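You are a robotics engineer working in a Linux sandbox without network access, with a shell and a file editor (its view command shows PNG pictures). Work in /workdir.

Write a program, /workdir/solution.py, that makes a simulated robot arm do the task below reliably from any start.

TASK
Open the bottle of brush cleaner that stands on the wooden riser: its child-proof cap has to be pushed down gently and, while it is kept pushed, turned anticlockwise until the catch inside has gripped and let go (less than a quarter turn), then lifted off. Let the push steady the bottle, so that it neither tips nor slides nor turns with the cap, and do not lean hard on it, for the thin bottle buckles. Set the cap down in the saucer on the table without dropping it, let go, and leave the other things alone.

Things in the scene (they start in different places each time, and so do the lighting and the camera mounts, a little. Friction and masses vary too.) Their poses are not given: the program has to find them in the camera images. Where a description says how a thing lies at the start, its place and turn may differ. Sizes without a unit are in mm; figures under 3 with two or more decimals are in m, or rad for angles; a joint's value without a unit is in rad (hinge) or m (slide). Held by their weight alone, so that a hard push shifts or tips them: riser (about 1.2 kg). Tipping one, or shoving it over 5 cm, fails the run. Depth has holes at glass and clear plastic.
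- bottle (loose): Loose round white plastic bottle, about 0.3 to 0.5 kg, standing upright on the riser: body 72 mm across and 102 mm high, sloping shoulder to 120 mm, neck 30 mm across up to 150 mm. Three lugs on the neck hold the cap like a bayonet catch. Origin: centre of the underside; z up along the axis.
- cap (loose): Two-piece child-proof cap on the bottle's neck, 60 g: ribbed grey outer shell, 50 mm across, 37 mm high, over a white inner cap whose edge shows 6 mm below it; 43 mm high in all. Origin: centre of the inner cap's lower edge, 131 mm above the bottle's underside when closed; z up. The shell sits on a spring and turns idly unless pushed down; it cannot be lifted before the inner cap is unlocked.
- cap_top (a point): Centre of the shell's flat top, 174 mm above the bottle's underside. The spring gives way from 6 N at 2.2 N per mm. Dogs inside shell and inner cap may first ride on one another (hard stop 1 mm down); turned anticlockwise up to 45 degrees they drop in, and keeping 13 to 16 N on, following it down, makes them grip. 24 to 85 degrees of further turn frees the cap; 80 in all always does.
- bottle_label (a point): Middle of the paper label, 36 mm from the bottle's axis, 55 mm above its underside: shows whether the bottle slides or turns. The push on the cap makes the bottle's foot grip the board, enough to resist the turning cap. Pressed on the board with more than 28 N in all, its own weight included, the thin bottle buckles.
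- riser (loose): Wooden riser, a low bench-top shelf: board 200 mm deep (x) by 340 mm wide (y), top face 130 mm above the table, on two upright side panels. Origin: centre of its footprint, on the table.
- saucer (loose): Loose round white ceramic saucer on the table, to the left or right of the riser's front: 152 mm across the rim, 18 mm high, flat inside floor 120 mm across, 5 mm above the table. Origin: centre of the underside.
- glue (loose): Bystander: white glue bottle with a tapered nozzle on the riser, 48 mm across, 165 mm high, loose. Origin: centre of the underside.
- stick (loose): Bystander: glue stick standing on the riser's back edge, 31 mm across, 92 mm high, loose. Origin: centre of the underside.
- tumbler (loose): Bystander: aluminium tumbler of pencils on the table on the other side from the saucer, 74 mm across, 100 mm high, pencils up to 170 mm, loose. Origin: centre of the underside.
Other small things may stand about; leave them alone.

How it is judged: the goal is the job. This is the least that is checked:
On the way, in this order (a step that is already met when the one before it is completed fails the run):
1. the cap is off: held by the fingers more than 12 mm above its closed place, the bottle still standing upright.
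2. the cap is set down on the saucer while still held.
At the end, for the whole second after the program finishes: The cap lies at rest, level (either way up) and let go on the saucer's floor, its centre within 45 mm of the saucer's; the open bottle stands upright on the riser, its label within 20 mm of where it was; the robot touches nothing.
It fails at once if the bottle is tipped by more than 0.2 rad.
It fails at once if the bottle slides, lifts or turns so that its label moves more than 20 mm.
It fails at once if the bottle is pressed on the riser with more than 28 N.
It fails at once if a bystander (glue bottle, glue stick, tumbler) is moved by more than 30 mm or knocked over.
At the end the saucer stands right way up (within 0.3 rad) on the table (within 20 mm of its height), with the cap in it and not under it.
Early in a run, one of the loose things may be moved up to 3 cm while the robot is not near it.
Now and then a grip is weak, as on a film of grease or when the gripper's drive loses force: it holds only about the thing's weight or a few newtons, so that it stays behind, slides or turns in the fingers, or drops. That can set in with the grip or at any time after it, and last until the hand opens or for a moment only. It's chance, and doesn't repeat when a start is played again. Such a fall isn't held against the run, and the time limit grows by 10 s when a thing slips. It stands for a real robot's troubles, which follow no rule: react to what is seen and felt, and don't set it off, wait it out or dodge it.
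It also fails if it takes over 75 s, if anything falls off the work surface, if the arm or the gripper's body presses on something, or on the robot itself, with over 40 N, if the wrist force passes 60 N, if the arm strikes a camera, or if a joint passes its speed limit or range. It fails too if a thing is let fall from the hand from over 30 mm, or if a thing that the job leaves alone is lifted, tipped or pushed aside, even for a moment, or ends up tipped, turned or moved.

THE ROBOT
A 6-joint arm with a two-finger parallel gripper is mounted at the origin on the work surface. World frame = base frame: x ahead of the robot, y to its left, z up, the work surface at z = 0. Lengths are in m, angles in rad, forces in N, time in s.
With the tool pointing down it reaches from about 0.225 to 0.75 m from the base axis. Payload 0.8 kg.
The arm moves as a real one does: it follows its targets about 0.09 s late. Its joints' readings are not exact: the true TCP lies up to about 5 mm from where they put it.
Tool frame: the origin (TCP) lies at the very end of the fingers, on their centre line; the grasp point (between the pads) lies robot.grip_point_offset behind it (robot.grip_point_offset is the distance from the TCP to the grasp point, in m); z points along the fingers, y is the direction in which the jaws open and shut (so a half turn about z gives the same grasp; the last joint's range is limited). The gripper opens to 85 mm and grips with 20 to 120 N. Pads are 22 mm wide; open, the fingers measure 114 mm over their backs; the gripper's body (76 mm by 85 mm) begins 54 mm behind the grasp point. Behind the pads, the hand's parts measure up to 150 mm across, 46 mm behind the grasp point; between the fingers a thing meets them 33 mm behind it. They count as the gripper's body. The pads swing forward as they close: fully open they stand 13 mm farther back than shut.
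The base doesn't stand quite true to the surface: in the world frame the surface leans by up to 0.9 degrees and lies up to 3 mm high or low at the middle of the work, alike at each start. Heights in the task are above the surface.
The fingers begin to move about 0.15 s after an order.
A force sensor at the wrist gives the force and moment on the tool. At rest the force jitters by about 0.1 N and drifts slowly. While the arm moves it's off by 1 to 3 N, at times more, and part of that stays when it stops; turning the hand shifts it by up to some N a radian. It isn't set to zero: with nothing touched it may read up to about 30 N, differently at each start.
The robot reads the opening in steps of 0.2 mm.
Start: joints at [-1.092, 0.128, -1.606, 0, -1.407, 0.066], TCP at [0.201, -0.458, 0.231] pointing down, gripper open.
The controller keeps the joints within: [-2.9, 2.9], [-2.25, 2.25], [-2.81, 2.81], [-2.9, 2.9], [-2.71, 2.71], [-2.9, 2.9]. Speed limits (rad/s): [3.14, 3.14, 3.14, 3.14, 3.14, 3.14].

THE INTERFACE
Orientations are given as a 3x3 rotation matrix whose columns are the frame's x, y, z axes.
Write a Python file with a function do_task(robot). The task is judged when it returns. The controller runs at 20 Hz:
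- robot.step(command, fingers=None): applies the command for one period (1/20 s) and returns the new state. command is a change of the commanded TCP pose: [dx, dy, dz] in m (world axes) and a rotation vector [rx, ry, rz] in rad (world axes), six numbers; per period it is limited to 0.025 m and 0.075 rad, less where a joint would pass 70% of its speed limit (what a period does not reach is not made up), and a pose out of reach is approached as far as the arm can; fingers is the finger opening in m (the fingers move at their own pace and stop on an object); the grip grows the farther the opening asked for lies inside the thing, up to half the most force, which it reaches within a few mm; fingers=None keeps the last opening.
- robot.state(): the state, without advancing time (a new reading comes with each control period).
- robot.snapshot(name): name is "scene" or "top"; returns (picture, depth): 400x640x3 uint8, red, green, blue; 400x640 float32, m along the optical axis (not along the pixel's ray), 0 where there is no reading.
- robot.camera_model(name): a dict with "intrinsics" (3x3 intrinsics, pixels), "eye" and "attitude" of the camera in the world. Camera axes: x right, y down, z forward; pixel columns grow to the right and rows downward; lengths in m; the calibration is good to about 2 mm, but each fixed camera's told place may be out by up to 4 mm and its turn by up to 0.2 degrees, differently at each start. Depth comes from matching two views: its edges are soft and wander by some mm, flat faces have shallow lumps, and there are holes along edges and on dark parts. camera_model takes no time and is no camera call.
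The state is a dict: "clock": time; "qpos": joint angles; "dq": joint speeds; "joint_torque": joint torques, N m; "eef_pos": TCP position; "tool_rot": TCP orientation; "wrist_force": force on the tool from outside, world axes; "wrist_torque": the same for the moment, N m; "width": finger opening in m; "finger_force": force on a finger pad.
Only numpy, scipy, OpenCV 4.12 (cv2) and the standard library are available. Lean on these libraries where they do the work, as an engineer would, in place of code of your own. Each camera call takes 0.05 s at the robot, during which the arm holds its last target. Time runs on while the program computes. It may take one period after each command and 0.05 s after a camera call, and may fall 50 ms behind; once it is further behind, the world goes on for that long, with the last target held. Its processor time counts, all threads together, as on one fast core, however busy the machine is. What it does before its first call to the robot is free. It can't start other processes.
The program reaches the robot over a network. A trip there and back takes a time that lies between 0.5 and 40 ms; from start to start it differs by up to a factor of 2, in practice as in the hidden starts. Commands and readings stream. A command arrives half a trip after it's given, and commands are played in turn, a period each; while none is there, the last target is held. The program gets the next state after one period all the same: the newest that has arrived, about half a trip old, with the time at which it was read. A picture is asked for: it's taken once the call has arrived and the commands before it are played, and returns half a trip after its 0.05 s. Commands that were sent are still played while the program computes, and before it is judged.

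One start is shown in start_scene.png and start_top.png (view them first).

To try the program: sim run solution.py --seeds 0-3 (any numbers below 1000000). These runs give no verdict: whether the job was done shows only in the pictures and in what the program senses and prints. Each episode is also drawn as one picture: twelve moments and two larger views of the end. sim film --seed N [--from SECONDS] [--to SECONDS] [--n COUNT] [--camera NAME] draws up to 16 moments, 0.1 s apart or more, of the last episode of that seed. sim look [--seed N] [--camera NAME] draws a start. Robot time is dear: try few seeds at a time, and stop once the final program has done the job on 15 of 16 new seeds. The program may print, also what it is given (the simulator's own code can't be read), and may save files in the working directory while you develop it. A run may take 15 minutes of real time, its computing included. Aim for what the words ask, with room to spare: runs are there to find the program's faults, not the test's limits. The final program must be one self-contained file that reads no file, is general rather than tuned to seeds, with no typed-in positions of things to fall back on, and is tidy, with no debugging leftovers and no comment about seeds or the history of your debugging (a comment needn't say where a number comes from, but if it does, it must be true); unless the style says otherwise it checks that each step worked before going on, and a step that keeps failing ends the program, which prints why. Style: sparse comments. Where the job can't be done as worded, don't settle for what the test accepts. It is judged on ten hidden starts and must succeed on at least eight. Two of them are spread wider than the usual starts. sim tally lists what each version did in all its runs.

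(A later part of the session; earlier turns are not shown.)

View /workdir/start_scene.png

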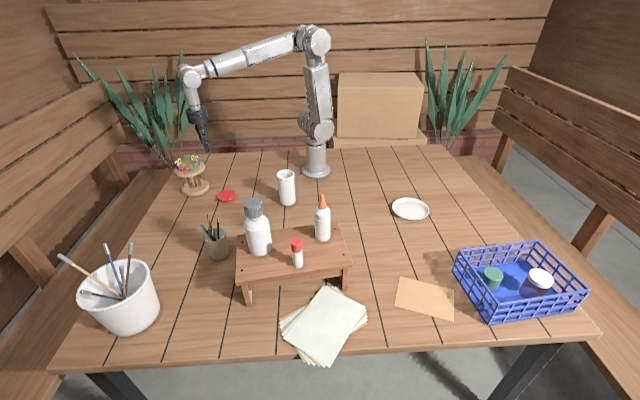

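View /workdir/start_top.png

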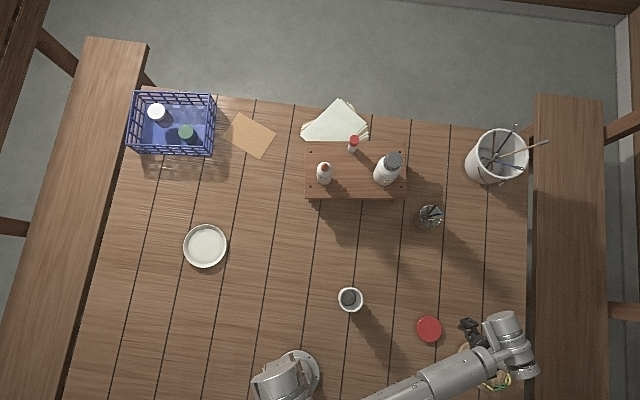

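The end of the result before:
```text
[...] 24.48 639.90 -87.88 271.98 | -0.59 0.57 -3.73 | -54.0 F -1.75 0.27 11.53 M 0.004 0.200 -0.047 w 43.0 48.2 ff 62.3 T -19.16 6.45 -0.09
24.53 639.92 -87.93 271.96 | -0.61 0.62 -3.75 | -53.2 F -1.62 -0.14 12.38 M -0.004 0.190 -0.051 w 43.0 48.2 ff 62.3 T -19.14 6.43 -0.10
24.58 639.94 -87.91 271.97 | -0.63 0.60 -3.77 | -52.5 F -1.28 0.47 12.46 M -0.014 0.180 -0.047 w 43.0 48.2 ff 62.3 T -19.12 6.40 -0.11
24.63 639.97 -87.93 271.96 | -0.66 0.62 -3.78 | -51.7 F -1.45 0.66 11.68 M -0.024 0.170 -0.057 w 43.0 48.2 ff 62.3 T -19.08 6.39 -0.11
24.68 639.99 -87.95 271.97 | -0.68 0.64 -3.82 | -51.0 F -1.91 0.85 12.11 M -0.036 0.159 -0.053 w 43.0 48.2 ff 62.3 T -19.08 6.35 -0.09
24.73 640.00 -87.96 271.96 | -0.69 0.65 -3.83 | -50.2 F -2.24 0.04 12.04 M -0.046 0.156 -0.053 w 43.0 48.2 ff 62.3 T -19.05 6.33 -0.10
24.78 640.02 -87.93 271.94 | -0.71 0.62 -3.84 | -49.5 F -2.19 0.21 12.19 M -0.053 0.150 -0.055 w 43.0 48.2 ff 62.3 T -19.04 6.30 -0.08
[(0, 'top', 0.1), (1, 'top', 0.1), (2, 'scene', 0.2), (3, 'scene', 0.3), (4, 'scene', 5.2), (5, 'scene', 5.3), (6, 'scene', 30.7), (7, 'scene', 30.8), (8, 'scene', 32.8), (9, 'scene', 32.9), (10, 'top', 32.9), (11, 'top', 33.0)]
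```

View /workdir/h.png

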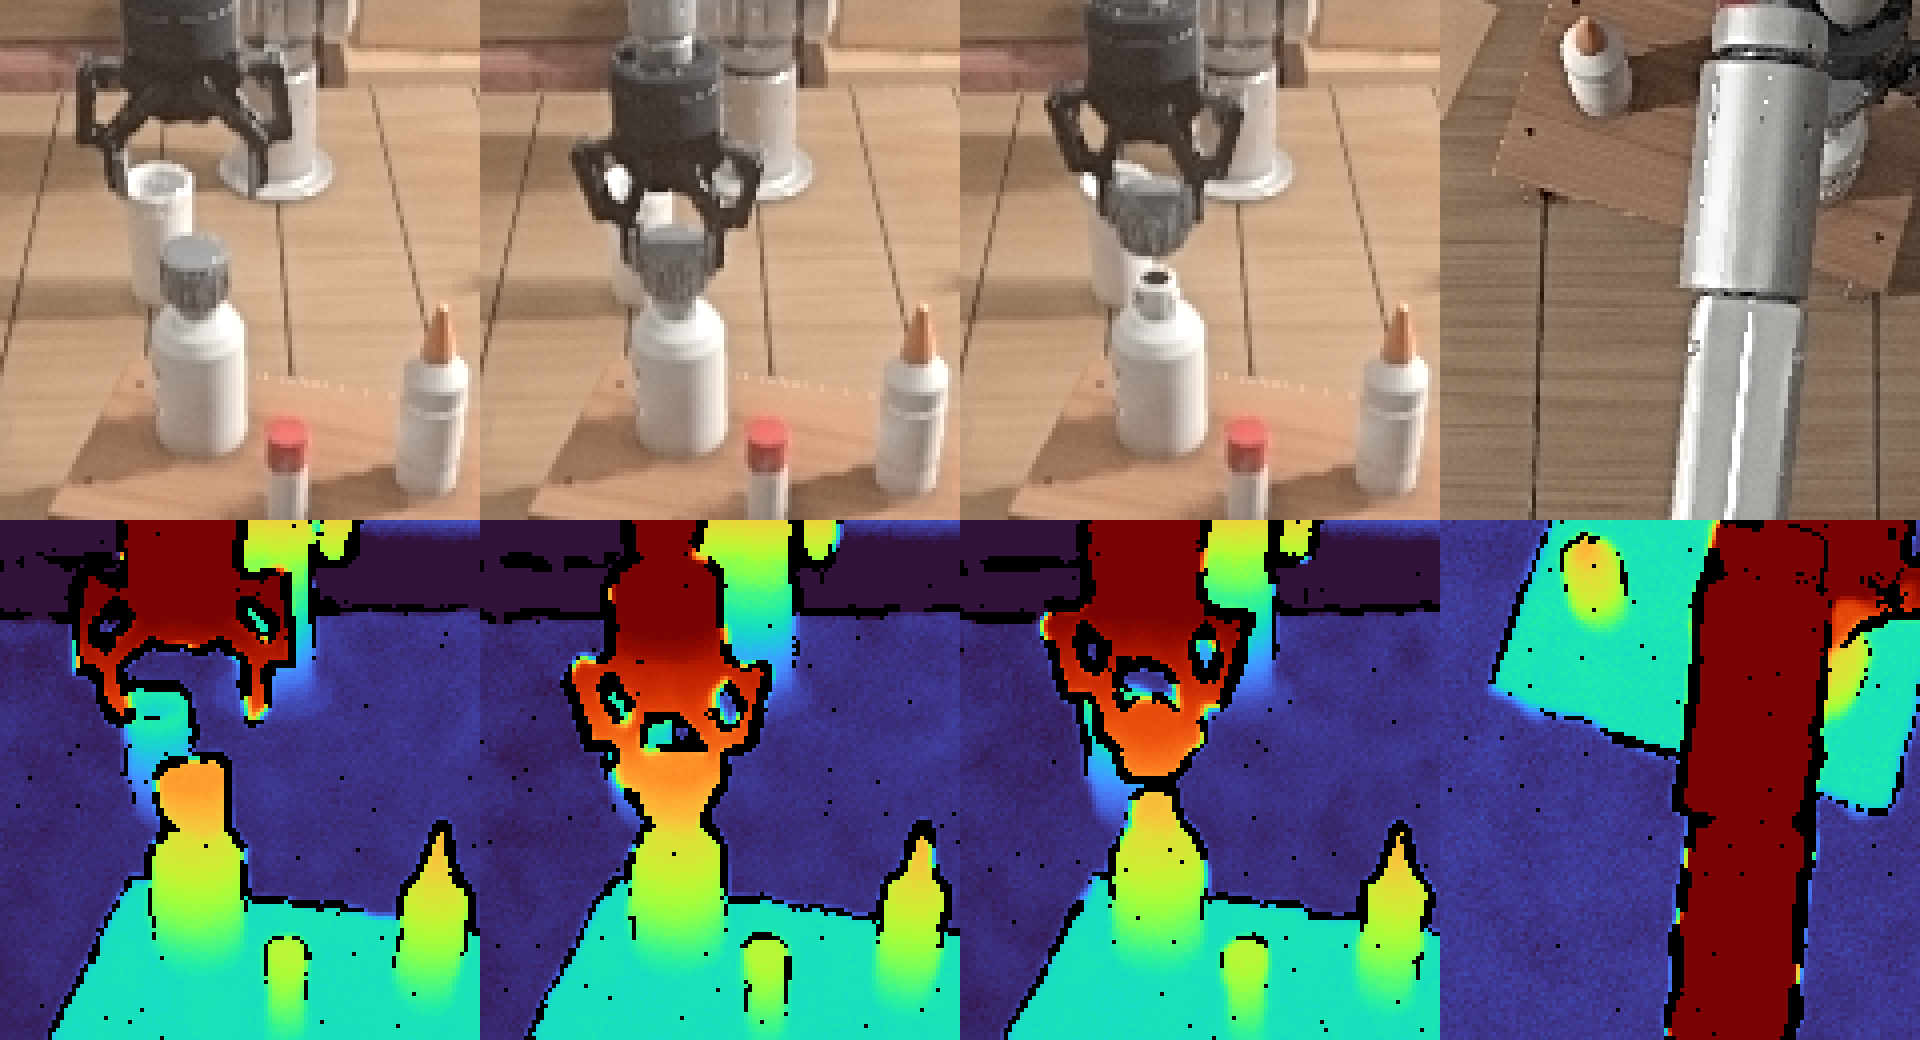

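```bash
cd /workdir; cat > kin.py <<'E'
import pickle,numpy as np
L=pickle.load(open('data/l316512.pkl','rb'))[0]
q=np.array([s['qpos'] for s in L]);p=np.array([s['eef_pos'] for s in L])
print(q[[0,60,110,200]].round(2))
r=p[:,0]*np.cos(q[:,0])+p[:,1]*np.sin(q[:,0]);w=r+1j*p[:,2]
for s2,s3 in((1,1),(1,-1),(-1,1),(-1,-1)):
    A=np.c_[np.ones(len(q)),np.exp(1j*s2*q[:,1]),np.exp(1j*(s2*q[:,1]+s3*q[:,2]))]
    c=np.linalg.lstsq(A,w,rcond=None)[0];print(c.round(3),abs(A@c-w).max(),[ (c[0].real+np.sqrt(max(0,(abs(c[1])+abs(c[2]))**2-(z-c[0].imag)**2))).round(3) for z in(.02,.28,.32,.345)])
E
python3 kin.py
```

```text
[[-1.09  0.13 -1.61  0.   -1.41  0.07]
 [-0.39  0.19 -1.3   0.01 -1.65  0.04]
 [-0.09  0.54 -0.94  0.01 -1.67 -0.09]
 [-0.09  0.53 -1.    0.01 -1.61 -0.09]]
[ 1.091+0.604j -0.953+0.029j  0.289+0.292j] 0.044121483758526585 [np.float64(2.323), np.float64(2.416), np.float64(2.425), np.float64(2.43)]
[ 1.135+0.676j -0.221-0.293j -0.053+0.45j ] 0.019644652746403087 [np.float64(1.628), np.float64(1.854), np.float64(1.875), np.float64(1.886)]
[-0.001-0.057j  0.001+0.364j -0.002+0.458j] 0.001566891837349303 [np.float64(0.818), np.float64(0.749), np.float64(0.73), np.float64(0.716)]
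[ 0.087-0.133j  0.626+0.774j -0.311+0.225j] 0.06578496630792019 [np.float64(1.458), np.float64(1.404), np.float64(1.391), np.float64(1.382)]
```

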